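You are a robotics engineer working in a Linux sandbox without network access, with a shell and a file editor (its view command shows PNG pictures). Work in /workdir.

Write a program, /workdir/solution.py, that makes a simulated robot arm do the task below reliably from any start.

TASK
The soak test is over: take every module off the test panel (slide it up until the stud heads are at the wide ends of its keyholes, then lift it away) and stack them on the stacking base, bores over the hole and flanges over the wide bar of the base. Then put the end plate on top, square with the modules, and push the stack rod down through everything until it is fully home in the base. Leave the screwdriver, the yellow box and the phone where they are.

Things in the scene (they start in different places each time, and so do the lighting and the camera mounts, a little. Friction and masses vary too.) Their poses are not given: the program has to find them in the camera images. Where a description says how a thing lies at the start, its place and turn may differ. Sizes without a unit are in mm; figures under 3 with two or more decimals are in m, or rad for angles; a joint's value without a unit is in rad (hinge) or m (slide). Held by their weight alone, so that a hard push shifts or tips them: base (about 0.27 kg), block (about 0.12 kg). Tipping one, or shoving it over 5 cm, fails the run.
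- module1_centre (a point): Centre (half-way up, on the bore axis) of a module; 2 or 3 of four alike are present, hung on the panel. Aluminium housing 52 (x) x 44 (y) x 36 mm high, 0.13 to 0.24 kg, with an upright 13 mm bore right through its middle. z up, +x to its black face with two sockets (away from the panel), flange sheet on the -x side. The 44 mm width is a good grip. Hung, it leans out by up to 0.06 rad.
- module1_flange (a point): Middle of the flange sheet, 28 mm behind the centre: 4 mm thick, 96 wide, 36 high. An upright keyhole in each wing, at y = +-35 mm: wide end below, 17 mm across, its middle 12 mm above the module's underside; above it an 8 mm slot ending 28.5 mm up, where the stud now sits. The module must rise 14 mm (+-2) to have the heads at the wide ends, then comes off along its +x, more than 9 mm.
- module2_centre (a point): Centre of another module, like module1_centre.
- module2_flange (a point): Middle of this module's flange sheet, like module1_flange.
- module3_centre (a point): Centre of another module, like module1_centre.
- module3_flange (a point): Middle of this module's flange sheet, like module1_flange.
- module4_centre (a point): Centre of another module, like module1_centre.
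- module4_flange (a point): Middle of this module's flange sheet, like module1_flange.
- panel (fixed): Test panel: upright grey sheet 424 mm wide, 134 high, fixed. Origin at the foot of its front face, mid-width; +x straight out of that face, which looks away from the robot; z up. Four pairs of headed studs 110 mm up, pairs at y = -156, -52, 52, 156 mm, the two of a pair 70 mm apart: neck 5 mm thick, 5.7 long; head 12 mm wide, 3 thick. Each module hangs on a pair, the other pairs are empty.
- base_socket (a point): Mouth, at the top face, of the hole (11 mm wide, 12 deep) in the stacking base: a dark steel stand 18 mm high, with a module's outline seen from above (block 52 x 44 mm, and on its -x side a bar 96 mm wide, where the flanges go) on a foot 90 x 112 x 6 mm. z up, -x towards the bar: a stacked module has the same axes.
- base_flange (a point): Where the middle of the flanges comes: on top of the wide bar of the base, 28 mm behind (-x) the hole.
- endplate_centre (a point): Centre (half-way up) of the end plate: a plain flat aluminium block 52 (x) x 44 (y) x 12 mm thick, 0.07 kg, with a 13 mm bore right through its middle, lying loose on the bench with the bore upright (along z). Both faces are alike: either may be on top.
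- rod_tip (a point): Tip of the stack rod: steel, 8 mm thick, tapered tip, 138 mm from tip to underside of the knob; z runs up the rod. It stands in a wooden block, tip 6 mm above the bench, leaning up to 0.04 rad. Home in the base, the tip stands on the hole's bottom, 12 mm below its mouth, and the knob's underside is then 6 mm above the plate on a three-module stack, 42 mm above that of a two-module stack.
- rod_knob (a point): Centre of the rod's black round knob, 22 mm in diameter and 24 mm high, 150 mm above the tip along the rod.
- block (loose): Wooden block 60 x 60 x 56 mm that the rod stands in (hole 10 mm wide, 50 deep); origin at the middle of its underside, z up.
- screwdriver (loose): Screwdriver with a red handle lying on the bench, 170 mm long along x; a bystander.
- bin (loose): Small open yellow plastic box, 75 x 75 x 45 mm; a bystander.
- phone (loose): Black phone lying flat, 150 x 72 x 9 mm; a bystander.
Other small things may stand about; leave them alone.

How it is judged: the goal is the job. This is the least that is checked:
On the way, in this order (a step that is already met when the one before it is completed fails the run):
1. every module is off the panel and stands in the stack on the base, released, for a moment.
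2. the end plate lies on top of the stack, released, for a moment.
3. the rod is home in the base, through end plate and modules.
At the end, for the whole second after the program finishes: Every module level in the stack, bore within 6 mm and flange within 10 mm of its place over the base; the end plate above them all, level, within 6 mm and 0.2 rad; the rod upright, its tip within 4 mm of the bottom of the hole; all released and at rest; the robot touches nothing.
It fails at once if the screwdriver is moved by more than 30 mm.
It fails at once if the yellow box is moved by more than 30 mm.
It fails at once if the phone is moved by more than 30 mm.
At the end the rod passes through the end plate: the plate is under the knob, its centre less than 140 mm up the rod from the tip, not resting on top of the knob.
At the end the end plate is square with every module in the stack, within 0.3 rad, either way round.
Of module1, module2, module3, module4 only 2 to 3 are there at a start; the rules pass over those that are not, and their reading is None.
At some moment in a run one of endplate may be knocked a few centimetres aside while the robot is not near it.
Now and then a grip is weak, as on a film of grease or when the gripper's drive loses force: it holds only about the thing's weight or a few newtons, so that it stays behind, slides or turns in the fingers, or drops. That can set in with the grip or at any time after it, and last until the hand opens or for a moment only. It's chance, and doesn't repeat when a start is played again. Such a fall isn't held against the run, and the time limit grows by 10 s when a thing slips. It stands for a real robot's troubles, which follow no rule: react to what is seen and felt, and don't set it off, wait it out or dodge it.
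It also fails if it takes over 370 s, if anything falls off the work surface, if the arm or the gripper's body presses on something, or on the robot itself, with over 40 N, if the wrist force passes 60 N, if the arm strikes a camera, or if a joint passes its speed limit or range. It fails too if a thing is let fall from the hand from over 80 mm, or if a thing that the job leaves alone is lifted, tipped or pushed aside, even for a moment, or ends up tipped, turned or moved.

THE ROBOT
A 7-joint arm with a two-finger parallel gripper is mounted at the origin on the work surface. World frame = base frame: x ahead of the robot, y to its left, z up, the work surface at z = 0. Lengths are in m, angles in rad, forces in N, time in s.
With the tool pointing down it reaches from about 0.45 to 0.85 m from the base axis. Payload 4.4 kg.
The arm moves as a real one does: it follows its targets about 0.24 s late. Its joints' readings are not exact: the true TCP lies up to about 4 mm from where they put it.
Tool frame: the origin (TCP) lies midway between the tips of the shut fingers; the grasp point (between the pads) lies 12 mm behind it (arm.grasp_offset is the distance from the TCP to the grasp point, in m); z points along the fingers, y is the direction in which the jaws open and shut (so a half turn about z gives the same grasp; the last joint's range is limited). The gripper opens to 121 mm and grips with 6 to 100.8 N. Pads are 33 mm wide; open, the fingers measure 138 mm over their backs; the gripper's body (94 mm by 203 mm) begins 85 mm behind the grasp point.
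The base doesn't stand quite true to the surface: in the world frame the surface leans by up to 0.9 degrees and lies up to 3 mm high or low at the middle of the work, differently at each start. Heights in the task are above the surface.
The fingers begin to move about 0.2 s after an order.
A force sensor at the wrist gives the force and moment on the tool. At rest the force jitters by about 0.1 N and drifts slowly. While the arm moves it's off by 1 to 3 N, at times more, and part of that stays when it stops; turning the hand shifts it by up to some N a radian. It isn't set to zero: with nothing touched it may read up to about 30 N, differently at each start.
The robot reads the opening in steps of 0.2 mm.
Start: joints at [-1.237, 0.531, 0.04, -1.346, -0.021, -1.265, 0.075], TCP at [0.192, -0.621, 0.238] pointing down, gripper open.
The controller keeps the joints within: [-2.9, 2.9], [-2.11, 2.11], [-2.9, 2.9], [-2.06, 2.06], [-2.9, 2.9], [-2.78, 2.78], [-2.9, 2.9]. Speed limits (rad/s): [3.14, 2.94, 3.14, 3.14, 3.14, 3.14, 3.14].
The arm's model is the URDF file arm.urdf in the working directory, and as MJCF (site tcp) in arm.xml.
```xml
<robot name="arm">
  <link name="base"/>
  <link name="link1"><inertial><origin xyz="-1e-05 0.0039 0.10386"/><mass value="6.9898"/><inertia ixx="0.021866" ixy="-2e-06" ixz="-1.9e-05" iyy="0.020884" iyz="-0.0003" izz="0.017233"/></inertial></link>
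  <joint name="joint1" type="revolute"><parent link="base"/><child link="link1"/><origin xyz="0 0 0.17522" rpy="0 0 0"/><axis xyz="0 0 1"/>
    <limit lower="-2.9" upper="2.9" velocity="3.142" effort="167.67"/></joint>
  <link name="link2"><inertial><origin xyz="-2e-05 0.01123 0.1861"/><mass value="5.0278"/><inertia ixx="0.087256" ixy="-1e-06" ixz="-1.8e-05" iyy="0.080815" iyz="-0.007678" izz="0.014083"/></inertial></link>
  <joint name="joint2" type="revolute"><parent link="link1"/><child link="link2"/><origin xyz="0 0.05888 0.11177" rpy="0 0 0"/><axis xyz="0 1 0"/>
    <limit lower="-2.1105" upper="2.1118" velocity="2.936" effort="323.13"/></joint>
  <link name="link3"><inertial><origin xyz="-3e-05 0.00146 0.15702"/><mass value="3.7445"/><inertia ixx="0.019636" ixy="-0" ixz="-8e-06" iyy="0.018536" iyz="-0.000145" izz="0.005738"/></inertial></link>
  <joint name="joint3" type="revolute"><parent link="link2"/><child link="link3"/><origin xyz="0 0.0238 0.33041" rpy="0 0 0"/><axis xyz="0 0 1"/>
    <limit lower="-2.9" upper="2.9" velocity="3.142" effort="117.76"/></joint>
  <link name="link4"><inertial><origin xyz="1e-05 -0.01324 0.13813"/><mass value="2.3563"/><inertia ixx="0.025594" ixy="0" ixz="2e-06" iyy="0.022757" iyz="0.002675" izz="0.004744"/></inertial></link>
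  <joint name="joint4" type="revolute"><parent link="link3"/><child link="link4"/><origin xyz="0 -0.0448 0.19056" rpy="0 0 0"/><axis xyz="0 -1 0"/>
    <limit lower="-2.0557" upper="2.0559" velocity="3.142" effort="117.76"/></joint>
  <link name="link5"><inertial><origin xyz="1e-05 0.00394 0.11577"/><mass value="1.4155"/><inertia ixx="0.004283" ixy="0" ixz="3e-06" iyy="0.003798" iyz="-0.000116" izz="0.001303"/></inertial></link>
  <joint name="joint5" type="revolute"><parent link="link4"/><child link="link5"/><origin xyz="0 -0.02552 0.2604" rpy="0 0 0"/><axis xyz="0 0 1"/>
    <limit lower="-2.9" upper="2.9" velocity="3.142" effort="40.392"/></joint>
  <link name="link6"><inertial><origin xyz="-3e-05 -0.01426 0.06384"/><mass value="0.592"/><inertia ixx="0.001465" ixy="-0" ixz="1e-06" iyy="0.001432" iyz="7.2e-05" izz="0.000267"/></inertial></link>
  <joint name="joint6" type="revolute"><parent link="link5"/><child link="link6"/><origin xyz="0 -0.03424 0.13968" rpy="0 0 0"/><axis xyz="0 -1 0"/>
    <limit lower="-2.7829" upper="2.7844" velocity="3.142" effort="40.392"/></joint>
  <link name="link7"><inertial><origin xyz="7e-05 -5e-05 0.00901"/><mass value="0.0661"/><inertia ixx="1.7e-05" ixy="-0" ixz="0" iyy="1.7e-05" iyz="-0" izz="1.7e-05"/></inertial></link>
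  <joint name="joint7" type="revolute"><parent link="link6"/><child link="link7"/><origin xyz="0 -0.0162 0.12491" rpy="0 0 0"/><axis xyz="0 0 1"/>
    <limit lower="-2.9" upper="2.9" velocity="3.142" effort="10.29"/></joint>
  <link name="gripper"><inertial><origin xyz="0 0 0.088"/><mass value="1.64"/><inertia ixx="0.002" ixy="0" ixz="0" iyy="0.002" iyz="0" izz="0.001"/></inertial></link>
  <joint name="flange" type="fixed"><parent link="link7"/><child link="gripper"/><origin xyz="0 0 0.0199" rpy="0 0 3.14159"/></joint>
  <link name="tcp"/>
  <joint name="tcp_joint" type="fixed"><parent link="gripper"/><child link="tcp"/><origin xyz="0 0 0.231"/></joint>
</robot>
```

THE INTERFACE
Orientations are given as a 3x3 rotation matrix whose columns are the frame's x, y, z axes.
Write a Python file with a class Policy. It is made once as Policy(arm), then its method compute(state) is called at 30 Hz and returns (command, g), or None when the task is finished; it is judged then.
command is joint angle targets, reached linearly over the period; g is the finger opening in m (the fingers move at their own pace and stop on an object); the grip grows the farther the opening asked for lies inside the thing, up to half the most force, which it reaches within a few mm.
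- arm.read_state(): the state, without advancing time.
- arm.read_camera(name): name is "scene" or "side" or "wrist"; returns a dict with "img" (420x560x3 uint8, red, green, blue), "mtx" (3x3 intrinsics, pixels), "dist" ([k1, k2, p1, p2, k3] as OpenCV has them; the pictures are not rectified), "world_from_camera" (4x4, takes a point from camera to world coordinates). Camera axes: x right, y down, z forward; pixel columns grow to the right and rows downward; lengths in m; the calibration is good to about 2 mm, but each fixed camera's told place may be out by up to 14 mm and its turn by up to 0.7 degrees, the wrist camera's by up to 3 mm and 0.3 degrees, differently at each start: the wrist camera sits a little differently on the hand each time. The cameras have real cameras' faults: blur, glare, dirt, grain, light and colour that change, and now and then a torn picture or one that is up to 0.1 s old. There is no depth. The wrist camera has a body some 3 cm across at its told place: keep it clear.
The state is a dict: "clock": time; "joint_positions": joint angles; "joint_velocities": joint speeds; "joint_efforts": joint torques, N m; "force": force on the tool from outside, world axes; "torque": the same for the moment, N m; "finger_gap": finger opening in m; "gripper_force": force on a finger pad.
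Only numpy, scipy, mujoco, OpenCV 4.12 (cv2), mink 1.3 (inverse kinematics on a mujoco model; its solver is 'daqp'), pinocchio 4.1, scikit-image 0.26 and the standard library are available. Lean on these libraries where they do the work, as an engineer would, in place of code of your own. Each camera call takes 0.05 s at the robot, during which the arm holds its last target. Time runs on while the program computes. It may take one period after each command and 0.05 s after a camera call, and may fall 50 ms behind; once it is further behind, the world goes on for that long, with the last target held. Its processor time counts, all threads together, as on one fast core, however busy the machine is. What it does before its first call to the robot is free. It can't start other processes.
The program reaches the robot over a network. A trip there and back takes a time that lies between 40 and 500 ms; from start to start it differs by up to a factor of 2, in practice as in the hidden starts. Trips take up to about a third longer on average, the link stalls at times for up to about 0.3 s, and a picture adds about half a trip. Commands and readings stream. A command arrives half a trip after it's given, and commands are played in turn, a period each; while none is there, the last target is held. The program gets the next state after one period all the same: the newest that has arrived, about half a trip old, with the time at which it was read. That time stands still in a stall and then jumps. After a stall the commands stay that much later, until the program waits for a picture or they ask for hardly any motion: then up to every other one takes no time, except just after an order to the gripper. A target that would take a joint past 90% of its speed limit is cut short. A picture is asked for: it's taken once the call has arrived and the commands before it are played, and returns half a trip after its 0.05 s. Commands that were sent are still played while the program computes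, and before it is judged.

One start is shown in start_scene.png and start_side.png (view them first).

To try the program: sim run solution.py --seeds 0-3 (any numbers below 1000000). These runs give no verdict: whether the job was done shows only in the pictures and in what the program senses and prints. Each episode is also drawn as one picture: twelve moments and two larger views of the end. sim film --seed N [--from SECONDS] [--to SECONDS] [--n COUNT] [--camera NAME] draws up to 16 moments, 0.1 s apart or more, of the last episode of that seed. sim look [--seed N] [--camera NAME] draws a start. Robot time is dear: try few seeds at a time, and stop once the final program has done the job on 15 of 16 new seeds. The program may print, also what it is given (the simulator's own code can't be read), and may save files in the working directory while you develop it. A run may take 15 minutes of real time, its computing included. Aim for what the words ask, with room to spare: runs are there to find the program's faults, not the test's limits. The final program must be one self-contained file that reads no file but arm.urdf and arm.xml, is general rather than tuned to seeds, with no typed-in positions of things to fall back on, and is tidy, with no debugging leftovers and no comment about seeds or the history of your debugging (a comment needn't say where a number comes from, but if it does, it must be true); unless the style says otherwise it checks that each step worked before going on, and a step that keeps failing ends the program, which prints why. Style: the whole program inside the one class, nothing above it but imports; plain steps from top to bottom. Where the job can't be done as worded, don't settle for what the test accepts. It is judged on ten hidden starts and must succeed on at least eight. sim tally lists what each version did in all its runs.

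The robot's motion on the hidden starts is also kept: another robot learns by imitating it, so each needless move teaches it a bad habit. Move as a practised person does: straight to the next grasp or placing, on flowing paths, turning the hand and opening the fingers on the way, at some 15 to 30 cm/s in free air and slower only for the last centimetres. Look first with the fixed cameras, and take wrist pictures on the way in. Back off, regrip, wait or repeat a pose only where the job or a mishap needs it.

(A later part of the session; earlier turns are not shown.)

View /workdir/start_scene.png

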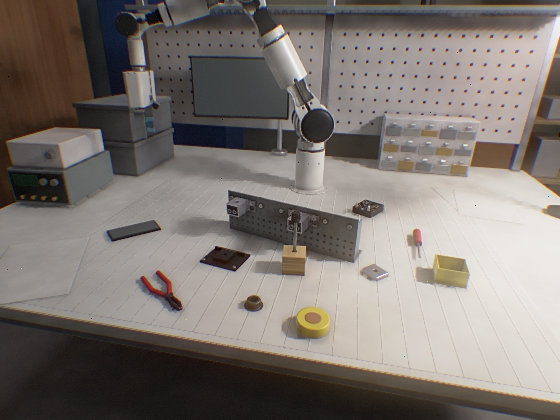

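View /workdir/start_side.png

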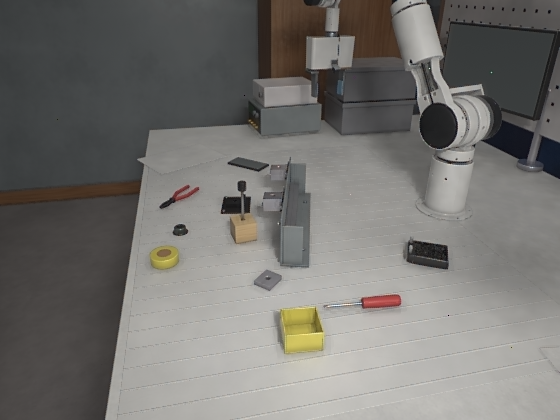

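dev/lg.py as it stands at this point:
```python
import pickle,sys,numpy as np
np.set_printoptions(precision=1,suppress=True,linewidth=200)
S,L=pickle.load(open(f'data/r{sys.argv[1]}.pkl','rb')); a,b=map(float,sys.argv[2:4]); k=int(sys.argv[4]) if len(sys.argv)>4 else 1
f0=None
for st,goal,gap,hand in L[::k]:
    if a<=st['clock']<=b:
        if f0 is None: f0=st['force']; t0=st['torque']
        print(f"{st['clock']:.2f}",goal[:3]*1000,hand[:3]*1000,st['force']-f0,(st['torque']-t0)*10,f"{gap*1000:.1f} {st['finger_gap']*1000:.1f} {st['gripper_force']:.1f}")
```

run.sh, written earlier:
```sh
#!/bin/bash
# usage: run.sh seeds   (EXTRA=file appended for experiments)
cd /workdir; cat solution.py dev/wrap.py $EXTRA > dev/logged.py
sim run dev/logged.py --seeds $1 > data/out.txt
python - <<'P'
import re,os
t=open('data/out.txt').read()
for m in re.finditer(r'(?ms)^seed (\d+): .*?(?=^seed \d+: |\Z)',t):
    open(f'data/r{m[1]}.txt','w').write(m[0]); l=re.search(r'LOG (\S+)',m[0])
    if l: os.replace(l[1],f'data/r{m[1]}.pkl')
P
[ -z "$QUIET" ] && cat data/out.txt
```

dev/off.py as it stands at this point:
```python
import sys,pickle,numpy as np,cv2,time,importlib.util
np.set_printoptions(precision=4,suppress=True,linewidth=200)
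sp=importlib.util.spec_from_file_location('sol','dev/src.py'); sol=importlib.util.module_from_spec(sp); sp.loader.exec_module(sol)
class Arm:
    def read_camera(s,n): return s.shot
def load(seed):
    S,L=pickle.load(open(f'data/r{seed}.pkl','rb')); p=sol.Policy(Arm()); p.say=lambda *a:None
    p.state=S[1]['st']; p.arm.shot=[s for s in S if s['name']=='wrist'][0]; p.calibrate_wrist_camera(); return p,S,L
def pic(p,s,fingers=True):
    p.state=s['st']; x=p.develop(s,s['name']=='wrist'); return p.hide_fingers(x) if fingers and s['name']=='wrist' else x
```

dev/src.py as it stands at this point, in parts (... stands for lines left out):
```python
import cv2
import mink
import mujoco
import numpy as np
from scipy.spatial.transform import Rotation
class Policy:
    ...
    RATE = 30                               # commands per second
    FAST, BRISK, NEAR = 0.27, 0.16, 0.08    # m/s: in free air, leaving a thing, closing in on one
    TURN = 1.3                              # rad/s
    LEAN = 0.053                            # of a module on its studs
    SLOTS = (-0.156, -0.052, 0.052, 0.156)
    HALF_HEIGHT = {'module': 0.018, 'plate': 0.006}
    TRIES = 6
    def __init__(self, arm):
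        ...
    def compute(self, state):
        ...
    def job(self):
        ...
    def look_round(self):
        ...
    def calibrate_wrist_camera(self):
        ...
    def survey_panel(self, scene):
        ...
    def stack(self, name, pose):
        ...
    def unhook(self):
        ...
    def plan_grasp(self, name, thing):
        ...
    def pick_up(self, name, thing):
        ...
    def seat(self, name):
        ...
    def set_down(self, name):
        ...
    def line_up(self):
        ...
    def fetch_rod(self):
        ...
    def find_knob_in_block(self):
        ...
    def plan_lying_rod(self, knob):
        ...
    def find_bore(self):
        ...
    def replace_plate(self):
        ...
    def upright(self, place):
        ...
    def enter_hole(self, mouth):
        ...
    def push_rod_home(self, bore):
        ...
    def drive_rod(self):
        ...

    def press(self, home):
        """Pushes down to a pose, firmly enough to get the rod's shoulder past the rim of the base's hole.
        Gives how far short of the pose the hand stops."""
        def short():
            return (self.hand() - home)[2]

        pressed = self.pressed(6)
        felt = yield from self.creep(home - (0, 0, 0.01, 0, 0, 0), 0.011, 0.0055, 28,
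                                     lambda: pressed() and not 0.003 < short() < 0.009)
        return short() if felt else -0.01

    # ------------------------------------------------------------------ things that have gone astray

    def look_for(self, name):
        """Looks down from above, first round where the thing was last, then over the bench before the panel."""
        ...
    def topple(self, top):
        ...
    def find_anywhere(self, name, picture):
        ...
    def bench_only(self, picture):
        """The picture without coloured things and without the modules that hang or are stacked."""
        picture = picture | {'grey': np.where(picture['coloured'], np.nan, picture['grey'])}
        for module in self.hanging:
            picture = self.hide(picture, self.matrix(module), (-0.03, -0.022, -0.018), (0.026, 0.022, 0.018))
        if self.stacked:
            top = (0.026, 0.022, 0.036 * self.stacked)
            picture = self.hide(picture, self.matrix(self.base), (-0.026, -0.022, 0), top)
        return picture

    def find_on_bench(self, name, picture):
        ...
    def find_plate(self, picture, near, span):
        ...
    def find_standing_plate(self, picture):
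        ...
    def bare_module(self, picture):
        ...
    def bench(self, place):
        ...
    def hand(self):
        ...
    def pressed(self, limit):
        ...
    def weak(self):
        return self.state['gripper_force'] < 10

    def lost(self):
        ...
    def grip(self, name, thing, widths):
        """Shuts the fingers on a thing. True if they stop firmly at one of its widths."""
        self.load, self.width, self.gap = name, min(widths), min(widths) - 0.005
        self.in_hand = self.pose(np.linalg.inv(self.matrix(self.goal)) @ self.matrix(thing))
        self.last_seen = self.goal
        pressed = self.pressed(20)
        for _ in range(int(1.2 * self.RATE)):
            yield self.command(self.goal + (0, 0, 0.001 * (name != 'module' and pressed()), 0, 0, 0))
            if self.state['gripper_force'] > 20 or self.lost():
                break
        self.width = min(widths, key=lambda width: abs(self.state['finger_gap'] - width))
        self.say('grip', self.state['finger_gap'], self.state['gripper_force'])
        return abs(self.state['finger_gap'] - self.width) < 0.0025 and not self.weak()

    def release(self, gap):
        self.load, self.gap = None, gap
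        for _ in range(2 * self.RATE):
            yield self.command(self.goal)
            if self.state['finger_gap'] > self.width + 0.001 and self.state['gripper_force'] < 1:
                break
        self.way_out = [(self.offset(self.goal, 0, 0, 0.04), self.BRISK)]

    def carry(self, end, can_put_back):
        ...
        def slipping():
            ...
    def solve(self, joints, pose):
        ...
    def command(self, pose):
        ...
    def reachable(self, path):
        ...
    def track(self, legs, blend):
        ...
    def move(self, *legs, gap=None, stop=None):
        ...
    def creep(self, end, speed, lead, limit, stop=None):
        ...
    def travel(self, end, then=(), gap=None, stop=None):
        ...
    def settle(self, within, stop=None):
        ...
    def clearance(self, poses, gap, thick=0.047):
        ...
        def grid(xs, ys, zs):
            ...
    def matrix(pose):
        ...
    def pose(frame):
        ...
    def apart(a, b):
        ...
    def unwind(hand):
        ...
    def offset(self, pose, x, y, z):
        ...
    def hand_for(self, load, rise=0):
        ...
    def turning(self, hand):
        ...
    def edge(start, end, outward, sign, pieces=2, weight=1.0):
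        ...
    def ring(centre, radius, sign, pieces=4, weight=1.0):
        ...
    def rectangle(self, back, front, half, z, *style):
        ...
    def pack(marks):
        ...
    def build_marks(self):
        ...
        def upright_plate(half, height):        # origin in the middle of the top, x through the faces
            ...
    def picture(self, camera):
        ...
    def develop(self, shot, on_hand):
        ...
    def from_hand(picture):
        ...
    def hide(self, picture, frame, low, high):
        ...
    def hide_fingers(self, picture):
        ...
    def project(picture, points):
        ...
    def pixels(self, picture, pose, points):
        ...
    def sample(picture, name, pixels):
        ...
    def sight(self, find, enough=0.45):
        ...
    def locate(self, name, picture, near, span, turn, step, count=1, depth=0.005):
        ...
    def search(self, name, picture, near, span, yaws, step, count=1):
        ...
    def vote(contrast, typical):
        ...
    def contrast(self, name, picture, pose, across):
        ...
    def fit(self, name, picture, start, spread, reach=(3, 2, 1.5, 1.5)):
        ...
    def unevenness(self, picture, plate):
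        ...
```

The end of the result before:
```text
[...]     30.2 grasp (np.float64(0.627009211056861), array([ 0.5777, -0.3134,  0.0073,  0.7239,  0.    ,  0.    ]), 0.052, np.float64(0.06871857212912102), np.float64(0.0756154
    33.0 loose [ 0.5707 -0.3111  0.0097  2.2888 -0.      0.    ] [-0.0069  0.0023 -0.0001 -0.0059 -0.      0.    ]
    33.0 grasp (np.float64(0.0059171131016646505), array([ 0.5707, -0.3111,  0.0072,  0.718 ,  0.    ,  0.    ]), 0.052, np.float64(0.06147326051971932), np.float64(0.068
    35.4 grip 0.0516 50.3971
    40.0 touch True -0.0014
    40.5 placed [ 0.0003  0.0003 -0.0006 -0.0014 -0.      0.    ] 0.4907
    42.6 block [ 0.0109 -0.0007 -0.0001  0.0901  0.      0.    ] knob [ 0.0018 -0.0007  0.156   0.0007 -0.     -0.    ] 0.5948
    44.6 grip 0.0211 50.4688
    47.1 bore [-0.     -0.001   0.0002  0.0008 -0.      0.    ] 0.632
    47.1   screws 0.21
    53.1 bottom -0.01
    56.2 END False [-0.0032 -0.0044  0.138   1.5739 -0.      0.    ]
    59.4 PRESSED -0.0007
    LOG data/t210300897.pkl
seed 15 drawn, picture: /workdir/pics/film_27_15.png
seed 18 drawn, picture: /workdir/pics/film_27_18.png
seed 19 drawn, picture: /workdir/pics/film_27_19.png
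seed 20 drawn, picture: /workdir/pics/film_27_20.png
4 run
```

```bash
cd /workdir && python dev/lg.py 20 47 56.4 5; python dev/lg.py 18 52.5 54.8 3
```

View /workdir/pics/film_27_20.png

```text
47.02 [571.3 -30.3 303.5] [571.2 -25.7 301.9] [0. 0. 0.] [0. 0. 0.] 16.0 21.6 16.0
47.53 [570.7 -24.8 297.7] [571.3 -29.6 303.5] [-0.3  0.8 -0.9] [ 1.   0.2 -0.1] 16.0 21.6 16.0
47.70 [570.1 -19.4 290.1] [571.2 -30.1 303.5] [-0.2  0.7 -0.6] [0.7 0.1 0.1] 16.0 21.6 16.0
47.87 [570.1 -19.4 284.5] [571.3 -29.3 302.2] [-0.3  0.4 -0.6] [ 0.2  0.1 -0. ] 16.0 21.6 16.0
48.03 [570.1 -19.4 282. ] [570.5 -23.9 296.3] [-0.4  0.8 -0.9] [1.1 0.3 0.1] 16.0 21.6 16.0
48.19 [570.1 -19.4 280. ] [570.2 -20.7 289.8] [-0.1  1.1 -1. ] [1.1 0.3 0. ] 16.0 21.6 16.0
48.37 [570.1 -19.4 278. ] [570.  -19.8 284.6] [ 0.1  0.5 -0.7] [0.8 0.1 0.2] 16.0 21.6 16.0
48.53 [570.1 -19.4 276.5] [570.1 -19.7 281.9] [-0.3  0.5 -0.4] [0.8 0.  0.1] 16.0 21.6 16.0
48.70 [570.1 -19.4 274.5] [570.1 -19.6 279.7] [-0.   0.6 -0.7] [0.7 0.2 0. ] 16.0 21.6 16.0
48.87 [570.1 -19.4 272.5] [570.1 -19.6 277.9] [-0.4  0.8 -0.6] [0.8 0.1 0.1] 16.0 21.6 16.0
49.02 [570.1 -19.4 270.6] [570.1 -19.5 276.1] [-0.3  0.3 -0.7] [0.8 0.  0.1] 16.0 21.6 16.0
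49.20 [570.1 -19.4 268.1] [570.1 -19.5 274.1] [ 0.1  0.9 -1. ] [ 0.9  0.1 -0. ] 16.0 21.6 16.0
49.37 [570.1 -19.2 255.3] [570.1 -19.5 272.1] [ 0.2  0.8 -0.7] [0.9 0.2 0.1] 16.0 21.6 16.0
49.53 [570.1 -19.1 242.1] [570.1 -19.4 270.1] [ 0.   0.7 -0.4] [0.9 0.1 0.2] 16.0 21.6 16.0
49.70 [570.1 -18.9 228.9] [570.3 -19.4 263.5] [-0.   0.3 -0.4] [1.1 0.3 0.1] 16.0 21.6 16.0
49.87 [570.1 -18.8 215.8] [570.1 -19.2 251.8] [ 0.3  0.5 -0.2] [0.8 0.3 0. ] 16.0 21.6 16.0
50.01 [570.1 -18.6 202.6] [570.1 -19.1 240.9] [ 0.2  0.6 -0.8] [0.9 0.1 0.2] 16.0 21.6 16.0
50.20 [570.1 -18.5 189.4] [570.2 -19.  226. ] [-0.3  0.5 -1.1] [0.8 0.2 0.1] 16.0 21.6 16.0
50.37 [570.1 -18.3 177.1] [570.2 -18.8 213.3] [ 0.3  0.6 -1. ] [0.8 0.2 0.1] 16.0 21.6 16.0
50.53 [570.1 -18.3 170.2] [570.2 -18.7 200.4] [-0.6  0.3 -1.3] [0.7 0.1 0.2] 16.0 21.6 16.0
50.69 [570.1 -18.3 163.5] [570.2 -18.5 188. ] [-0.1  1.  -1.1] [ 0.8  0.1 -0. ] 16.0 21.6 16.0
50.87 [570.1 -18.3 160.8] [570.1 -18.3 177. ] [-0.2  0.6 -1. ] [0.9 0.2 0.1] 16.0 21.6 16.0
51.03 [570.1 -18.3 159. ] [570.2 -18.3 169.6] [-0.2  0.7 -0.1] [0.9 0.  0.1] 16.0 21.6 16.0
51.18 [570.1 -18.3 157.1] [570.1 -18.3 164.3] [ 0.2  0.9 -0.9] [0.8 0.2 0.1] 16.0 21.6 16.0
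51.37 [570.1 -18.3 155.7] [570.2 -18.3 161. ] [-0.2  0.6 -0.6] [ 0.9  0.1 -0. ] 16.0 21.6 16.0
51.53 [570.1 -18.3 153.8] [570.2 -18.3 158.9] [-0.1  0.6 -0.9] [0.8 0.2 0. ] 16.0 21.6 16.0
51.70 [570.1 -18.3 152. ] [570.1 -18.3 157. ] [-0.4  0.4 -0.7] [0.9 0.3 0.1] 16.0 21.6 16.0
51.87 [570.1 -18.3 150.2] [570.1 -18.3 155.3] [-0.   0.4 -0.7] [0.9 0.2 0.1] 16.0 21.6 16.0
52.03 [570.1 -18.3 148.3] [570.1 -18.3 153.5] [-0.3  0.8 -0.9] [1.  0.1 0.2] 16.0 21.6 16.0
52.20 [570.1 -18.3 146.5] [570.1 -18.3 151.7] [-0.1  0.5 -0.6] [1.  0.2 0.1] 16.0 21.6 16.0
52.36 [570.1 -18.3 144.7] [570.1 -18.3 150. ] [-0.3  0.5 -0.7] [0.6 0.2 0.1] 16.0 21.6 16.0
52.53 [570.1 -18.3 142.8] [570.1 -18.3 148.1] [-0.3  0.7 -0.7] [0.9 0.2 0. ] 16.0 21.6 16.0
52.69 [570.1 -18.3 141. ] [570.2 -18.3 146.4] [-0.3  0.6  1.5] [0.8 0.1 0.1] 16.0 21.6 16.0
52.87 [570.1 -18.3 139.2] [570.3 -18.3 144.6] [-0.5  0.8  1.5] [0.8 0.4 0.1] 16.0 21.6 16.0
53.03 [570.1 -18.3 137.5] [570.2 -18.3 142.6] [0.1 0.6 1.5] [1.  0.1 0.1] 16.0 21.6 16.0
53.20 [570.1 -18.3 137.5] [570.2 -18.3 140.8] [-0.5  0.6  5. ] [0.9 0.5 0.1] 50.0 21.1 50.5
53.37 [570.1 -18.3 137.5] [570.8 -18.3 140.4] [-2.7  0.7 18.9] [0.5 8.3 0.1] 50.0 20.9 52.8
53.52 [570.1 -18.3 137.5] [571.3 -18.5 140.2] [-3.7  0.2 22.4] [-1.7  8.2 -0.2] 50.0 24.5 11.2
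53.70 [570.1 -18.3 137.5] [571.7 -18.4 139.6] [ 1.2  0.9 13.1] [0.5 0.8 0. ] 50.0 47.4 6.5
53.87 [570.1 -18.3 137.5] [571.6 -18.4 139.3] [-1.   0.7 16.4] [0.  6.9 0.2] 50.0 49.9 8.1
54.03 [570.1 -18.3 137.5] [571.6 -18.4 139.3] [-0.9  0.8 16. ] [0.1 6.5 0.1] 50.0 50.1 8.1
54.20 [570.1 -18.3 137.5] [571.7 -18.4 139.3] [-0.9  0.9 16. ] [ 0.   6.5 -0. ] 50.0 50.1 8.1
54.36 [570.1 -18.3 137.5] [571.6 -18.4 139.3] [-0.9  0.8 16.1] [0.1 6.5 0.1] 50.0 50.1 8.1
54.53 [570.1 -18.3 137.5] [571.6 -18.4 139.3] [-0.9  0.7 16.1] [0.2 6.5 0.1] 50.0 50.1 8.1
54.70 [570.1 -18.3 137.5] [571.7 -18.4 139.3] [-0.8  0.7 16. ] [-0.1  6.4  0.1] 50.0 50.1 8.1
54.87 [570.1 -18.3 137.5] [571.6 -18.4 139.3] [-0.8  0.7 16.2] [-0.3  6.5  0.2] 50.0 50.1 8.1
55.03 [570.1 -18.3 137.5] [571.6 -18.4 139.3] [-1.   0.7 15.9] [0.1 6.5 0. ] 50.0 50.1 8.1
55.19 [570.1 -18.3 145.8] [571.6 -18.4 139.3] [-1.   0.8 15.9] [0.1 6.3 0.1] 50.0 50.1 8.1
55.37 [570.1 -18.3 170.1] [571.6 -18.4 139.3] [-1.   0.7 16. ] [0.1 6.5 0.1] 50.0 50.1 8.1
55.53 [570.1 -18.3 195. ] [571.  -18.4 139.7] [1.6 0.9 1.1] [ 1.1 -1.9  0.1] 50.0 50.1 0.5
55.70 [570.1 -18.3 203.5] [568.9 -18.3 151.3] [-0.7  0.3 -0.7] [0.9 0.5 0. ] 50.0 50.1 0.0
55.87 [570.1 -18.3 203.5] [570.4 -18.3 175. ] [ 0.5  0.2 -0.4] [0.9 0.2 0.1] 50.0 50.1 0.0
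56.03 [570.1 -18.3 203.5] [570.9 -18.3 194.5] [ 0.4 -0.   0.5] [0.9 0.1 0.2] 50.0 50.1 0.0
52.59 [706.1 -16.  159.3] [706.1 -15.9 164.9] [0. 0. 0.] [0. 0. 0.] 16.0 21.1 50.4
52.70 [706.1 -16.  158.2] [706.2 -15.9 163.5] [ 0.2 -0.3  0.4] [0.1 0.1 0.2] 16.0 21.1 50.4
52.80 [706.1 -16.  157.1] [706.2 -15.9 162.2] [ 0.  -0.3  0.2] [0.1 0.2 0. ] 16.0 21.1 50.4
52.90 [706.1 -16.  156. ] [706.1 -15.9 161.1] [-0.1 -0.4  0.4] [-0.1  0.1  0.1] 16.0 21.1 50.4
53.00 [706.1 -16.  154.9] [706.1 -15.9 159.9] [-0.  -0.3 -0.2] [ 0. -0. -0.] 16.0 21.1 50.4
53.10 [706.1 -16.  153.8] [706.1 -15.9 158.7] [-0.3  0.1 -0. ] [-0.1  0.2  0.1] 16.0 21.1 50.4
53.19 [706.1 -16.  152.7] [706.1 -15.9 157.7] [-0.5  0.1  1.4] [0.1 0.2 0.1] 16.0 21.1 50.4
53.30 [706.1 -16.  151.6] [706.4 -15.9 157.1] [-0.5 -0.3  6.6] [-0.3  1.7  0.3] 16.0 21.1 50.4
53.39 [706.1 -16.  151.2] [706.7 -15.9 156.7] [-0.7 -0.3 10. ] [-0.7  2.8 -0.1] 16.0 21.1 50.4
53.49 [706.1 -16.  150.1] [706.  -15.8 154.7] [-0.5  0.1 -0. ] [0.6 1.8 0.1] 16.0 21.1 50.4
53.60 [706.1 -16.  149. ] [705.8 -15.9 152.7] [-0.1 -0.1 -0.1] [ 0.2  1.1 -0. ] 16.0 21.1 50.4
53.70 [706.1 -16.  147.9] [705.9 -15.8 151.8] [-0.6 -0.2  0.2] [0.5 1.5 0. ] 16.0 21.1 50.4
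53.80 [706.1 -16.  146.8] [706.  -15.8 151.1] [-0.4 -0.2  0.5] [0.6 1.8 0.1] 16.0 21.1 50.4
53.90 [706.1 -16.  145.7] [706.  -15.8 150.1] [-0.6 -0.3  0.4] [0.3 1.8 0. ] 16.0 21.1 50.4
54.00 [706.1 -16.  149.6] [706.3 -15.9 149.6] [-0.9 -0.4  7.2] [-0.2  3.   0.1] 16.0 21.1 50.4
54.10 [706.1 -16.  149.6] [706.8 -15.9 149.4] [-1.5 -0.5 11.4] [-0.9  4.6  0.1] 50.0 21.1 50.4
54.20 [706.1 -16.  149.6] [707.3 -15.9 149.3] [-1.8 -0.3 16. ] [-0.9  6.   0. ] 50.0 21.1 50.4
54.29 [706.1 -16.  149.6] [707.5 -16.  149.2] [-2.  -0.4 16.7] [-1.   6.2  0. ] 50.0 21.1 50.4
54.40 [706.1 -16.  149.6] [707.3 -16.  149.3] [-1.7 -0.1 14.4] [-0.1  5.6  0.1] 50.0 21.1 50.4
54.50 [706.1 -16.  151.7] [707.  -15.9 149. ] [-0.1 -0.3  0.9] [0.1 0.4 0.2] 50.0 31.3 0.0
54.59 [706.1 -16.  162.2] [706.4 -16.  149. ] [-0.3 -0.   1. ] [0.2 0.2 0.1] 50.0 45.1 0.0
54.70 [706.1 -16.  177. ] [706.1 -16.  149. ] [-0.1 -0.2  0.8] [-0.   0.2 -0. ] 50.0 49.4 0.0
54.79 [706.1 -16.  191.4] [705.6 -16.  149. ] [ 0.1 -0.3  0.6] [ 0.1  0.2 -0. ] 50.0 49.9 0.0
```

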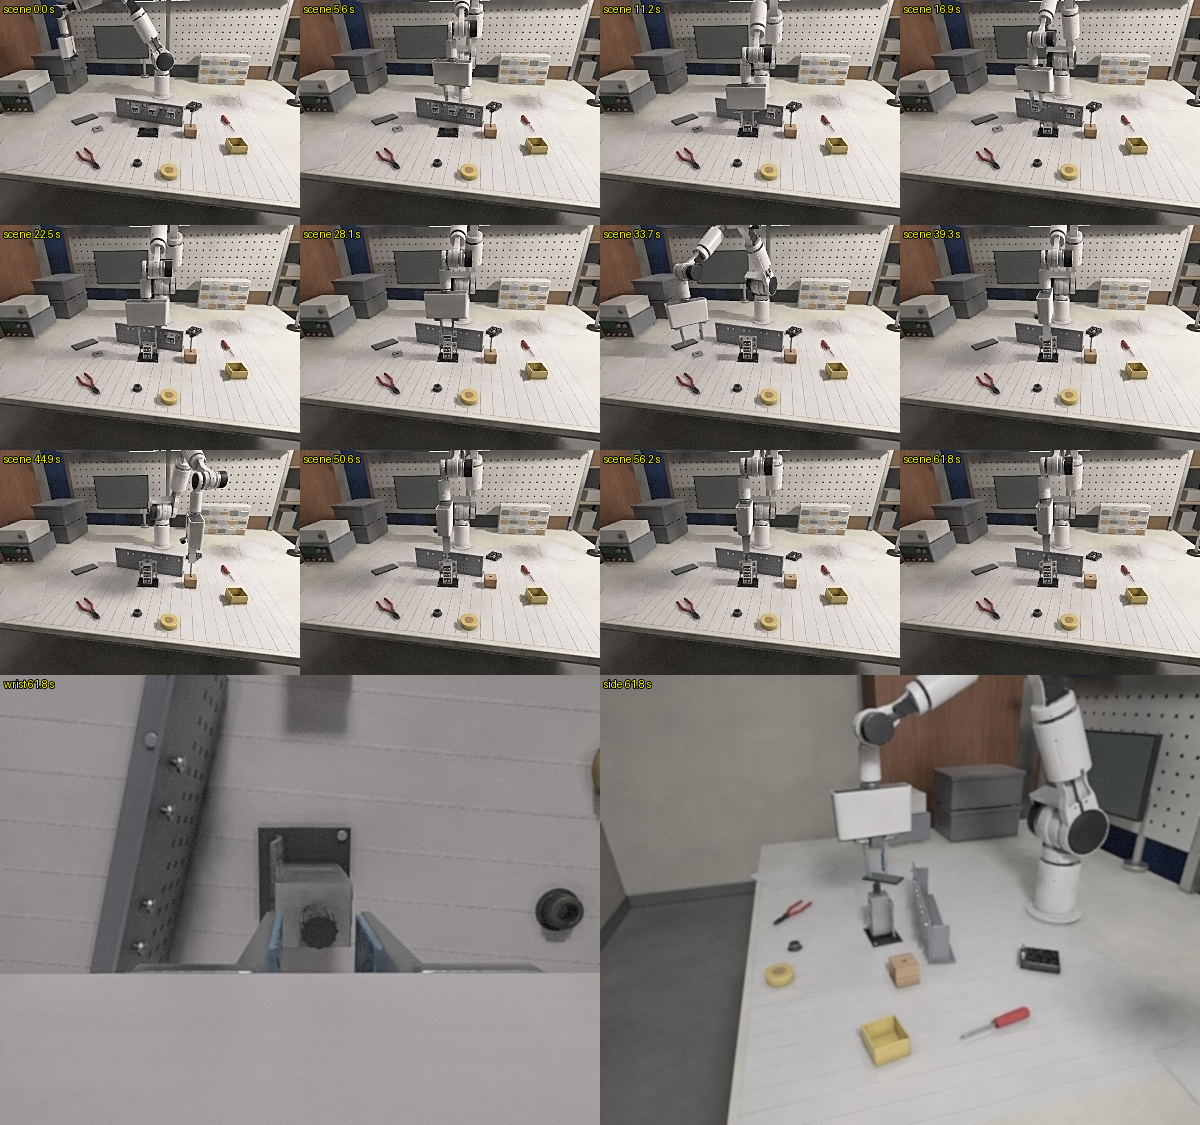

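```bash
cd /workdir && python dev/lg.py 15 74.2 75.7 3 | cut -c1-110; python dev/lg.py 19 63.4 64.9 3| cut -c1-110;  python dev/lg.py 20 44.4 47 5; python - <<'E'
import pickle,numpy as np
for sd in (5,10,11,12,13,14,15,16,17,18,19,20):
    S,L=pickle.load(open(f'/workdir/data/r{sd}.pkl','rb')); out=[];run=[]
    for st,g,gap,h in L:
        if gap<st['finger_gap']-0.003 and 1<st['gripper_force']<45 : run.append((st['clock'],st['gripper_force']))
        else:
            if len(run)>8: out.append((round(run[0][0],1),round(run[-1][0],1),round(float(np.median([r[1] for r in run])),1)))
            run=[]
    print(sd,out)
E
```

```text
74.28 [662.5  92.6 151.8] [662.5  92.6 156.9] [0. 0. 0.] [0. 0. 0.] 16.0 21.1 50.4
74.38 [662.5  92.6 150.7] [662.5  92.6 155.7] [ 0.2 -0.1 -0.2] [ 0.  -0.1  0. ] 16.0 21.1 50.4
74.48 [662.5  92.6 149.6] [662.5  92.6 154.9] [ 0.1 -0.1 -0.2] [-0.1  0.1  0.1] 16.0 21.1 50.4
74.58 [662.5  92.6 148.7] [662.5  92.6 154.2] [ 0.5 -0.1 -0.1] [-0.1 -0.2 -0. ] 16.0 21.1 50.4
74.68 [662.5  92.6 148.1] [662.7  92.6 153.6] [ 0.2 -0.2  3.3] [-0.3  0.7 -0. ] 16.0 21.1 50.4
74.78 [662.5  92.6 147.5] [662.9  92.6 153. ] [-0.1 -0.   1.2] [-0.2  1.8  0.1] 16.0 21.1 50.4
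74.88 [662.5  92.6 146.4] [662.2  92.6 151.3] [-0.4  0.2  0.2] [0.1 1.  0. ] 16.0 21.1 50.4
74.97 [662.5  92.6 145.3] [662.2  92.6 150. ] [ 0.1 -0.2 -0.3] [-0.   0.9 -0.2] 16.0 21.1 50.4
75.08 [662.5  92.6 144.2] [662.3  92.6 149. ] [ 0.2  0.1 -0.1] [ 0.2  1.1 -0.1] 16.0 21.1 50.4
75.18 [662.5  92.6 143.1] [662.4  92.6 148.4] [-0.3 -0.1  0. ] [ 0.   1.2 -0.2] 16.0 21.1 50.4
75.28 [662.5  92.6 142.3] [662.4  92.6 147.8] [-0.5 -0.1 -0. ] [0.2 1.6 0.1] 16.0 21.1 50.4
75.38 [662.5  92.6 141.4] [662.4  92.6 146.9] [-0.1  0.2 -0. ] [0.2 1.6 0.1] 16.0 21.1 50.4
75.47 [662.5  92.6 140.5] [662.5  92.6 146. ] [-0.5 -0.1  4.6] [-0.1  1.8  0. ] 16.0 21.1 50.4
75.58 [662.5  92.6 145.9] [663.2  92.7 145.8] [-0.8 -0.5 10. ] [-1.8  3.5 -0. ] 50.0 21.1 50.4
75.68 [662.5  92.6 145.9] [663.7  92.8 145.6] [-1.3 -0.7 14.9] [-2.4  4.8 -0. ] 50.0 21.1 50.4
63.49 [628.3 258.6 154.3] [628.4 258.6 159.4] [0. 0. 0.] [0. 0. 0.] 16.0 21.1 50.4
63.59 [628.3 258.6 153.2] [628.4 258.6 158.5] [-0.1 -0.4 -0.2] [ 0.2 -0.  -0.2] 16.0 21.1 50.4
63.68 [628.3 258.6 152.1] [628.4 258.7 157.6] [-0.2 -0.2  0.2] [ 0.2 -0.1 -0.2] 16.0 21.1 50.4
63.79 [628.3 258.6 151. ] [628.4 258.6 156.5] [-0.4 -0.4 -0.2] [ 0.1  0.1 -0.2] 16.0 21.1 50.4
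63.89 [628.3 258.6 150. ] [628.4 258.6 155.4] [-0.1 -0.4 -0.4] [ 0.2  0.1 -0.2] 16.0 21.1 50.4
63.99 [628.3 258.6 148.9] [628.3 258.6 154.3] [-0.2 -0.3 -0.2] [ 0.1  0.1 -0.1] 16.0 21.1 50.4
64.09 [628.3 258.6 147.8] [628.3 258.6 153.2] [-0.3 -0.3 -0.2] [ 0.2  0.  -0.1] 16.0 21.1 50.4
64.18 [628.3 258.6 146.8] [628.3 258.7 152.2] [-0.2 -0.  -0.3] [ 0.1 -0.1 -0.1] 16.0 21.1 50.4
64.29 [628.3 258.6 145.7] [628.3 258.7 151.1] [ 0.1 -0.2 -0.4] [ 0.2 -0.1 -0.2] 16.0 21.1 50.4
64.38 [628.3 258.6 144.6] [628.3 258.7 150.1] [-0.4  0.1 -0.1] [ 0.2 -0.1 -0.1] 16.0 21.1 50.4
64.49 [628.3 258.6 143.5] [628.3 258.7 149. ] [ 0.  -0.1 -0.2] [ 0.3  0.  -0.3] 16.0 21.1 50.4
64.59 [628.3 258.6 142.8] [628.6 258.8 148.3] [ 0.2 -0.   6.4] [-0.9  0.5 -0.3] 16.0 21.1 50.4
64.68 [628.3 258.6 148.2] [629.  259.  148.1] [-0.7 -1.  10.3] [-2.7  1.7 -0. ] 50.0 21.1 50.4
64.79 [628.3 258.6 148.2] [629.5 259.2 147.9] [-0.6 -1.6 16.1] [-4.6  2.9 -0.2] 50.0 21.1 50.4
64.89 [628.3 258.6 148.2] [630.1 259.3 147.7] [-1.1 -1.8 21. ] [-5.3  4.  -0.1] 50.0 21.1 50.4
44.52 [562.8 206.8 144.3] [563.  206.5 145.2] [0. 0. 0.] [0. 0. 0.] 16.0 32.3 0.0
44.69 [562.8 206.8 144.7] [563.  206.6 144.8] [-0.3  0.   1.9] [-0.3  0.8  0.1] 16.0 21.1 50.4
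44.86 [562.9 206.8 151.2] [563.1 206.7 144.6] [ 0.1 -0.   1.7] [-0.1 -0.3  0.2] 16.0 21.6 16.3
45.02 [563.1 206.7 165.5] [562.9 206.8 144.4] [-0.1  0.1  1.7] [-0.2 -0.6 -0.1] 16.0 21.6 16.0
45.19 [563.3 206.6 184.9] [562.  206.5 145.3] [ 0.1  0.1 -1.4] [-0.1 -0.7  0.1] 16.0 21.6 16.0
45.36 [563.7 206.1 209.2] [562.2 206.7 154.8] [-0.6  0.1 -1.6] [-0.1  0.   0. ] 16.0 21.6 16.0
45.52 [564.3 192.8 230.5] [562.9 207.1 170.6] [ 0.2  0.1 -1.1] [-0.3  0.2  0. ] 16.0 21.6 16.0
45.69 [565.5 155.6 245.2] [563.3 207.4 191.3] [-0.5  0.5 -1.2] [0.1 0.2 0. ] 16.0 21.6 16.0
45.86 [566.8 113.4 258.4] [563.9 203.2 213.7] [ 0.1  0.6 -1.1] [ 1.   0.1 -0.1] 16.0 21.6 16.0
46.02 [568.1  71.1 271.7] [564.9 183.  231.5] [ 1.1  0.4 -0.4] [1.  0.1 0.1] 16.0 21.6 16.0
46.19 [569.4  28.9 285. ] [567.3 145.1 248.2] [-0.8  0.5 -1.7] [0.1 0.  0. ] 16.0 21.6 16.0
46.36 [570.7 -10.8 297.4] [568.5 104.  261.8] [-1.5  0.2 -1.5] [-0.1  0.1  0. ] 16.0 21.6 16.0
46.52 [571.2 -29.2 303.2] [569.2  61.9 274.8] [ 0.1  1.3 -1.5] [0.  0.2 0. ] 16.0 21.6 16.0
46.69 [571.3 -30.3 303.5] [570.4  20.4 287.9] [-0.5 -1.6 -1.6] [-0.6  0.3  0.1] 16.0 21.6 16.0
46.85 [571.3 -30.3 303.5] [571.1 -11.2 297.6] [ 0.1 -2.4 -1.2] [-1.7  0.3  0.1] 16.0 21.6 16.0
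5 [(46.1, 46.8, 2.3)]
10 [(41.8, 42.3, 17.4)]
11 []
12 []
13 []
14 []
15 [(12.0, 14.4, 37.4)]
16 [(16.3, 18.2, 19.1)]
17 []
18 []
19 []
20 [(44.8, 53.0, 16.0)]
```

```bash
cd /workdir && python - <<'E'
s=open('dev/src.py').read()
def rep(a,b):
    global s
    assert s.count(a)==1,(s.count(a),a); s=s.replace(a,b)
rep("return self.state['gripper_force'] < 10","return self.state['gripper_force'] < 42        # a sound grip is 50 N")
rep("if self.state['gripper_force'] > 20 or self.lost():","if not self.weak() or self.lost():")
rep("""            if self.state['finger_gap'] > self.width + 0.001 and self.state['gripper_force'] < 1:
""","""            if self.state['finger_gap'] > self.width + (0.001 if self.state['gripper_force'] < 1 else 0.015):
""")
rep("""        pressed = self.pressed(6)
        felt = yield from self.creep(home - (0, 0, 0.01, 0, 0, 0), 0.011, 0.0055, 28,
                                     lambda: pressed() and not 0.003 < short() < 0.009)
""","""        def stop():
            sliding = self.load and self.weak() and short() < 0.006
            return sliding or (pressed() and not 0.003 < short() < 0.009)

        pressed = self.pressed(6)
        felt = yield from self.creep(home - (0, 0, 0.01, 0, 0, 0), 0.011, 0.0055, 28, stop)
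""")
rep("""        if self.stacked:
            top = (0.026, 0.022, 0.036 * self.stacked)
            picture = self.hide(picture, self.matrix(self.base), (-0.026, -0.022, 0), top)
        return picture
""","""        return self.hide(picture, self.matrix(self.base), (-0.026, -0.022, 0), (0.026, 0.022, 0.036 * self.stacked))
""")
rep("without coloured things and without the modules that hang or are stacked","without coloured things, the hanging modules and the stack")
open('dev/src.py','w').write(s)
E
cat > dev/inj.py <<'E'

_Q = Policy
class Policy(_Q):
    _todo = None; _open = 0; _from = None
    def compute(s, st):
        r = _Q.compute(s, st)
        if s._todo is None:
            s._rng = np.random.default_rng(int(s._shots[0]['img'].sum()))
            s._todo = {'module': s._rng.uniform(.03, .08), 'plate': s._rng.uniform(.05, .12), 'rod': s._rng.uniform(.09, .14)}
        if not s.load: s._from = None
        elif s._from is None: s._from = s.goal.copy()
        elif s.load in s._todo and (s.load != 'module' or s.stacked == 1) and np.linalg.norm((s.goal - s._from)[:3]) > s._todo[s.load]:
            s.say('INJECT', s.load, s.goal); del s._todo[s.load]; s._open = 8
        if s._open and r is not None:
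            s._open -= 1; return r[0], s.width + 0.002
        return r
E
EXTRA=dev/inj.py QUIET=1 dev/run.sh 21-24; cut -c1-150 data/out.txt | grep -v -E "held|base \[|fingers|scene \[|on stack|screws|touch"
```

```text
seed 21: ran (47.53 s, 3.19 s of it while the program computed)
  peaks (forces smoothed over 0.04 s; joint_speed as a share of its limit): {'wrist_N': 18.68, 'joint_speed': 0.27}
  printed:
    4.2 slots [0.3003 0.597  0.6655 0.638 ]
    4.2   on bench? [ 0.5351  0.3359  0.0044 -0.5444  0.      0.    ] 0.7425
    6.4   sight 0.7091
    6.4 module [ 0.4723 -0.013   0.1037 -0.3985  0.053  -0.    ] [-0.0018  0.0014 -0.0012 -0.0016  0.     -0.    ]
    8.4 grip 0.0439 50.2595
    14.2 placed [ 0.0003 -0.0001 -0.0005 -0.002  -0.     -0.    ] 0.7052
    17.3   sight 0.7373
    17.3 module [ 0.5144  0.0824  0.1023 -0.398   0.053  -0.    ] [ 0.0004  0.0007  0.002   0.0004 -0.     -0.    ]
    19.2 grip 0.0439 50.399
    20.6 no clear route [-0.0006  0.03  ] -0.013
    21.3 INJECT module [ 0.5399  0.0716  0.1483 -0.3979  0.053  -0.    ]
    22.1 SLIP module 0.0411 0.0 [ 0.5483  0.0485  0.1838 -0.3501  0.0447  0.0019]
    22.7 LOOK FOR module [ 0.5483  0.0485  0.1838 -0.3501  0.0447  0.0019]
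    24.5   on slot? 0.2723
    24.5   on bench? [0.5596 0.0587 0.0313 1.2464 0.     0.    ] 0.3348
    26.4   on slot? 0.3555
    26.4   on bench? [0.5346 0.3218 0.0205 2.3311 0.     0.    ] 0.4004
    28.6   on slot? 0.2932
    28.6   on bench? [0.5286 0.0771 0.0199 3.0163 0.     0.    ] 0.3985
    30.9   on slot? 0.2768
    30.9   on bench? [ 0.5385  0.055   0.0279  1.98   -0.      0.    ] 0.3618
    33.1   on slot? 0.2007
    33.1   on bench? [ 0.5014  0.0607  0.026   0.8794 -0.     -0.    ] 0.4133
    35.2   on slot? 0.0
    35.2   on bench? [ 0.5955 -0.417   0.0244 -0.0042 -0.     -0.    ] 0.273
    37.2   on slot? 0.0
    37.2   on bench? [ 0.5793 -0.4689  0.0234  0.8845 -0.      0.    ] 0.3002
    39.6   on slot? 0.2193
    39.6   on bench? [0.4764 0.0686 0.0193 0.5599 0.     0.    ] 0.4077
    43.0   on slot? 0.2211
    43.0   on bench? [ 0.5104  0.2819  0.0189  2.2853 -0.     -0.    ] 0.3707
    45.4   on slot? 0.0
    45.4   on bench? [ 0.6377 -0.0974  0.0255  3.1483 -0.     -0.    ] 0.3035
    Stopped: the module is nowhere to be seen lying as it can be gripped
    LOG data/t713373826.pkl
seed 22: ran (111.69 s, 1.77 s of it while the program computed)
  peaks (forces smoothed over 0.04 s; joint_speed as a share of its limit): {'wrist_N': 23.24, 'joint_speed': 0.76}
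  printed:
    3.5 slots [0.6601 0.2453 0.3111 0.6785]
    3.5   on bench? [ 0.4595  0.0139  0.0055  1.2306  0.     -0.    ] 0.3041
    3.5 scene plate [ 0.705 -0.048  0.006  0.26   0.     0.   ] 0.4883
    6.0   sight 0.7409
    6.0 module [ 0.514   0.0266  0.1    -0.341   0.053  -0.    ] [ 0.0025  0.0009 -0.0009  0.0025 -0.     -0.    ]
    7.8 grip 0.0439 50.3359
    13.6 placed [ 0.0006  0.0001 -0.     -0.0001  0.      0.    ] 0.7296
    17.4   sight 0.7436
    17.4 module [ 0.403  -0.266   0.1017 -0.3407  0.053  -0.    ] [-0.004   0.0019 -0.0009 -0.0008 -0.     -0.    ]
    19.1 grip 0.0439 50.3125
    21.2 INJECT module [ 0.4457 -0.2282  0.1275 -0.3139  0.0482 -0.    ]
    22.0 SLIP module 0.04 0.0 [ 0.4683 -0.167   0.1478 -0.2786  0.042  -0.0001]
    22.5 LOOK FOR module [ 0.4683 -0.167   0.1478 -0.2786  0.042  -0.0001]
    24.1   on slot? 0.1597
    24.1   on bench? [ 0.4412 -0.1996  0.0183  2.7939  0.      0.    ] 0.6827
    24.1 grasp (np.float64(1.0059635778334024), array([ 0.4412, -0.1996,  0.0143, -0.3477,  0.25  ,  0.    ]), 0.044, np.float64(0.009721213183985949)
    26.1   sight 0.7083
    26.1 loose [ 0.4403 -0.1979  0.0184  5.9372  0.      0.    ] [-0.0009  0.0017  0.      0.0017 -0.     -0.    ]
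    26.1 grasp (np.float64(1.001666889196331), array([ 0.4403, -0.1979,  0.0144, -0.346 ,  0.25  ,  0.    ]), 0.044, np.float64(0.00855667283690919), 
    28.9 grip 0.0439 50.3643
    34.9 placed [-0.      0.0003 -0.0003  0.0013 -0.      0.    ] 0.6137
    34.9 grasp (np.float64(0.30761829942096264), array([ 0.705 , -0.048 ,  0.0028,  0.26  ,  0.    ,  0.    ]), 0.044, np.float64(0.06570222208144287)
    37.5   sight 0.5485
    37.5 loose [ 0.7053 -0.054   0.0051  0.1332 -0.     -0.    ] [ 0.0003 -0.006  -0.0002 -0.1268 -0.     -0.    ]
    37.5 grasp (np.float64(0.12678180768128408), array([ 0.7053, -0.054 ,  0.0026,  0.1332,  0.    ,  0.    ]), 0.044, np.float64(0.05192134281347613)
    39.9 grip 0.0436 50.4013
    40.6 INJECT plate [ 0.6948 -0.021   0.0647  0.1129  0.      0.    ]
    41.4 SLIP plate 0.0402 0.0 [ 0.6766  0.0416  0.0792  0.0754 -0.0015  0.0002]
    41.9 LOOK FOR plate [ 0.6766  0.0416  0.0792  0.0754 -0.0015  0.0002]
    43.7   on bench? [ 0.6955 -0.0041  0.0053  0.0807  0.     -0.    ] 0.6256
    43.7 grasp (np.float64(0.4223687066905814), array([ 0.6955, -0.0041,  0.0027,  0.0807,  0.    ,  0.    ]), 0.044, np.float64(0.06944773469016215),
    45.7   sight 0.6089
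    45.7 loose [ 0.6935 -0.003   0.0054  0.0788 -0.     -0.    ] [-0.002   0.0011  0.0002 -0.0019 -0.      0.    ]
    45.7 grasp (np.float64(0.0019036152032626125), array([ 0.6935, -0.003 ,  0.0029,  0.0788,  0.    ,  0.    ]), 0.044, np.float64(0.0697978145598974
    48.1 grip 0.0436 50.4132
    52.6 placed [ 0.0003  0.0008  0.     -0.0486  0.     -0.    ] 0.537
    55.8   sight 0.5497
    55.8 block [ 0.0044 -0.0037 -0.0001  0.1376 -0.      0.    ] knob [ 0.0044 -0.0014  0.156  -0.0028 -0.      0.    ] 0.7053
    57.9 grip 0.0211 50.3802
    59.0 INJECT rod [ 0.6044 -0.1535  0.2339 -0.0476  0.0311  0.0085]
    59.7 SLIP rod 0.0182 0.0 [ 0.6045 -0.0895  0.2395 -0.047   0.0262  0.0068]
    60.2 LOOK FOR rod [ 0.6045 -0.0895  0.2395 -0.047   0.0262  0.0068]
    61.8   on bench? [ 0.6094 -0.132   0.0106  1.4953 -0.      0.    ] 0.4606
    61.8 lying [ 0.6105 -0.1175  0.0079  1.4953 -0.35    0.    ] [0.6118 0.2403 0.1565 1.4953 1.1658 0.    ]
    65.8 grip 0.0174 0.0114
    68.3   sight 0.5244
    68.3 block [-0.0012 -0.0007 -0.0001  0.002   0.      0.    ] knob [-0.0001  0.0017  0.156  -0.0014 -0.     -0.    ] 0.2285
    68.3 LOOK FOR rod [ 0.6105 -0.1175  0.0079  1.4953 -0.35    0.    ]
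    70.9   on bench? [ 0.6132 -0.1308  0.0106  1.5222 -0.      0.    ] 0.5031
    70.9 lying [ 0.6139 -0.1163  0.0079  1.5222 -0.35    0.    ] [0.6118 0.2403 0.1565 1.5222 1.1658 0.    ]
    75.2 grip 0.0183 0.0
    77.6   sight 0.5246
    77.6 block [-0.0001 -0.0001 -0.0002 -0.0031  0.      0.    ] knob [-0.0006  0.0015  0.156  -0.0016 -0.     -0.    ] 0.2323
    77.6 LOOK FOR rod [ 0.6139 -0.1163  0.0079  1.5222 -0.35    0.    ]
    80.1   on bench? [ 0.6171 -0.1308  0.0106  1.5508 -0.     -0.    ] 0.4737
    80.1 lying [ 0.6173 -0.1194  0.0132  1.5508 -0.75   -0.    ] [0.6118 0.2403 0.1565 1.5508 0.7658 0.    ]
    83.2 no clear route [-0.0127  0.0394] -0.0004
    85.1   sight 0.4959
    85.1 block [ 0.0001 -0.0015 -0.0001  0.0195  0.      0.    ] knob [-0.0045  0.001   0.156  -0.0004  0.     -0.    ] 0.2288
    85.1 LOOK FOR rod [ 0.6139 -0.1163  0.0079  1.5222 -0.35    0.    ]
    87.7   on bench? [ 0.6171 -0.1325  0.0106  1.5503 -0.      0.    ] 0.4534
    89.3   on bench? [0.6144 0.0103 0.0108 4.6679 0.     0.    ] 0.4758
    89.3 lying [ 0.6139 -0.001   0.0134 -1.6153 -0.75    0.    ] [ 0.6118  0.2403  0.1565 -1.6153  0.7658  0.    ]
    93.7 grip 0.0209 50.1386
    96.8 bore [ 0.0014 -0.0024 -0.0006 -0.0139 -0.     -0.    ] 0.6789
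    101.4   sight 0.5045
    101.4 END False [-0.0082  0.0014  0.138  -1.5791  0.      0.    ]
    103.8 PRESSED 0.0102
    106.0 grip 0.0209 50.4069
    108.4 bottom 0.0029
    109.9   sight 0.5082
    109.9 END True [ 0.002  -0.0035  0.138  -1.5631  0.     -0.    ]
    LOG data/t537850502.pkl
seed 23: ran (19.16 s, 0.13 s of it while the program computed)
  peaks (forces smoothed over 0.04 s; joint_speed as a share of its limit): {'wrist_N': 6.56, 'joint_speed': 0.29}
  printed:
    4.3 slots [0.3686 0.6116 0.6468 0.2599]
    4.3   on bench? [0.6187 0.1048 0.0067 0.1025 0.     0.    ] 0.6623
    6.4   sight 0.738
    6.4 module [ 0.5661 -0.0075  0.1037  0.2367  0.053  -0.    ] [-0.0013  0.0013  0.0027 -0.0001 -0.     -0.    ]
    8.4 grip 0.0439 50.2495
    8.6 SLIP at studs
    10.3   sight 0.7266
    10.3 module [ 0.5662 -0.0077  0.1039  0.2371  0.053  -0.    ] [ 0.0001 -0.0002  0.0002  0.0005 -0.     -0.    ]
    12.2 grip 0.0439 50.2436
    Stopped: the wrist camera does not show the base
    LOG data/t850195183.pkl
seed 24: stopped at 60.81 s: the force at the wrist passed 60 N (60.81 s, 0.88 s of it while the program computed)
  peaks (forces smoothed over 0.04 s; joint_speed as a share of its limit): {'wrist_N': 62.09, 'joint_speed': 0.73}
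  printed:
    3.5 slots [0.6206 0.6422 0.3519 0.2874]
    3.5   on bench? [ 0.6185  0.259   0.0052  1.771  -0.      0.    ] 0.2954
    3.5 scene plate [0.606 0.279 0.006 2.34  0.    0.   ] 0.5041
    5.5   sight 0.7263
    5.5 module [ 0.509  -0.1246  0.1002  0.1247  0.053   0.    ] [-0.0018  0.0006  0.0015  0.0051 -0.      0.    ]
    7.1 grip 0.0439 50.3536
    12.4 placed [ 0.0006 -0.0002  0.0001  0.0035 -0.      0.    ] 0.7488
    14.6   sight 0.6092
    14.6 module [ 0.5193 -0.2283  0.0988  0.1237  0.053   0.    ] [-0.0041  0.0014  0.002   0.0088 -0.      0.    ]
    16.2 grip 0.0439 50.4082
    18.2 INJECT module [ 0.5814 -0.1997  0.1067  0.1366  0.039   0.    ]
    18.9 SLIP module 0.0405 0.0 [ 0.6342 -0.1625  0.1033  0.157   0.0177 -0.0004]
    19.4 LOOK FOR module [ 0.6342 -0.1625  0.1033  0.157   0.0177 -0.0004]
    21.0   on slot? 0.224
    21.0   on bench? [ 0.5962 -0.1848  0.0158  0.2146 -0.     -0.    ] 0.6118
    21.0 grasp (np.float64(0.09741028459218407), array([ 0.5962, -0.1848,  0.0118,  0.2146,  0.    ,  0.    ]), 0.044, np.float64(0.027054708531144892
    23.3   sight 0.6952
    23.3 loose [ 0.5958 -0.1833  0.0172  0.2173 -0.     -0.    ] [-0.0004  0.0015  0.0013  0.0027 -0.     -0.    ]
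    23.3 grasp (np.float64(0.0026810767161593585), array([ 0.5958, -0.1833,  0.0132,  0.2173,  0.    ,  0.    ]), 0.044, np.float64(0.0274933253550877
    25.5 grip 0.0439 50.3993
    29.5 placed [ 0.0007 -0.0002  0.0002  0.0031 -0.     -0.    ] 0.6789
    29.5 grasp (np.float64(0.5964077884794774), array([0.606 , 0.279 , 0.0069, 0.7692, 0.    , 0.    ]), 0.052, np.float64(0.06560776307893107), np.fl
    32.8   sight 0.5596
    32.8 loose [ 0.609   0.2845  0.0096  2.327  -0.      0.    ] [ 0.003   0.0055  0.0002 -0.013  -0.      0.    ]
    32.8 grasp (np.float64(0.013047043632083533), array([0.609 , 0.2845, 0.0071, 0.7562, 0.    , 0.    ]), 0.052, np.float64(0.07060863681408736), np.
    35.0 grip 0.0517 50.3537
    35.6 INJECT plate [0.6097 0.2807 0.0585 0.7652 0.     0.    ]
    36.3 SLIP plate 0.0462 0.0 [ 0.6168  0.2428  0.1041  0.8611 -0.0009 -0.0005]
    36.8 LOOK FOR plate [ 0.6168  0.2428  0.1041  0.8611 -0.0009 -0.0005]
    38.5   on bench? [0.6061 0.2804 0.0094 2.3393 0.     0.    ] 0.6978
    38.5 grasp (np.float64(0.6512517941876994), array([0.6061, 0.2804, 0.0069, 0.7685, 0.    , 0.    ]), 0.052, np.float64(0.0670082890333088), np.flo
    40.4   sight 0.5881
    40.4 loose [ 0.6056  0.2807  0.0092  2.3408 -0.      0.    ] [-0.0005  0.0003 -0.0002  0.0015 -0.      0.    ]
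    40.4 grasp (np.float64(0.0015171802118897348), array([0.6056, 0.2807, 0.0067, 0.77  , 0.    , 0.    ]), 0.052, np.float64(0.06738233442822339), np
    42.7 grip 0.0517 50.3877
    48.6 placed [ 0.0009  0.0005 -0.0007  0.0012 -0.     -0.    ] 0.5716
    50.8   sight 0.533
    50.8 block [ 0.0122  0.0005 -0.0001  0.2422  0.      0.    ] knob [ 0.0031 -0.0031  0.156   0.0043  0.      0.    ] 0.5819
    52.7 grip 0.0211 50.4142
    53.8 INJECT rod [ 0.6806  0.0231  0.2407  1.7436 -0.0218  0.015 ]
    54.5 SLIP rod 0.0179 0.0 [ 0.6819 -0.0432  0.2511  1.7423 -0.0132  0.0089]
    55.0 LOOK FOR rod [ 0.6819 -0.0432  0.2511  1.7423 -0.0132  0.0089]
    57.2   on bench? [ 0.6824  0.0457  0.0134  4.6319  0.     -0.    ] 0.5249
    57.2 lying [ 0.6817  0.0368  0.018  -1.6512 -0.95   -0.    ] [ 0.6801 -0.1293  0.16   -1.6512  0.5658  0.    ]
seed 21 drawn, picture: /workdir/pics/film_31_21.png
seed 22 drawn, picture: /workdir/pics/film_31_22.png
seed 23 drawn, picture: /workdir/pics/film_31_23.png
seed 24 drawn, picture: /workdir/pics/film_31_24.png
4 run
```

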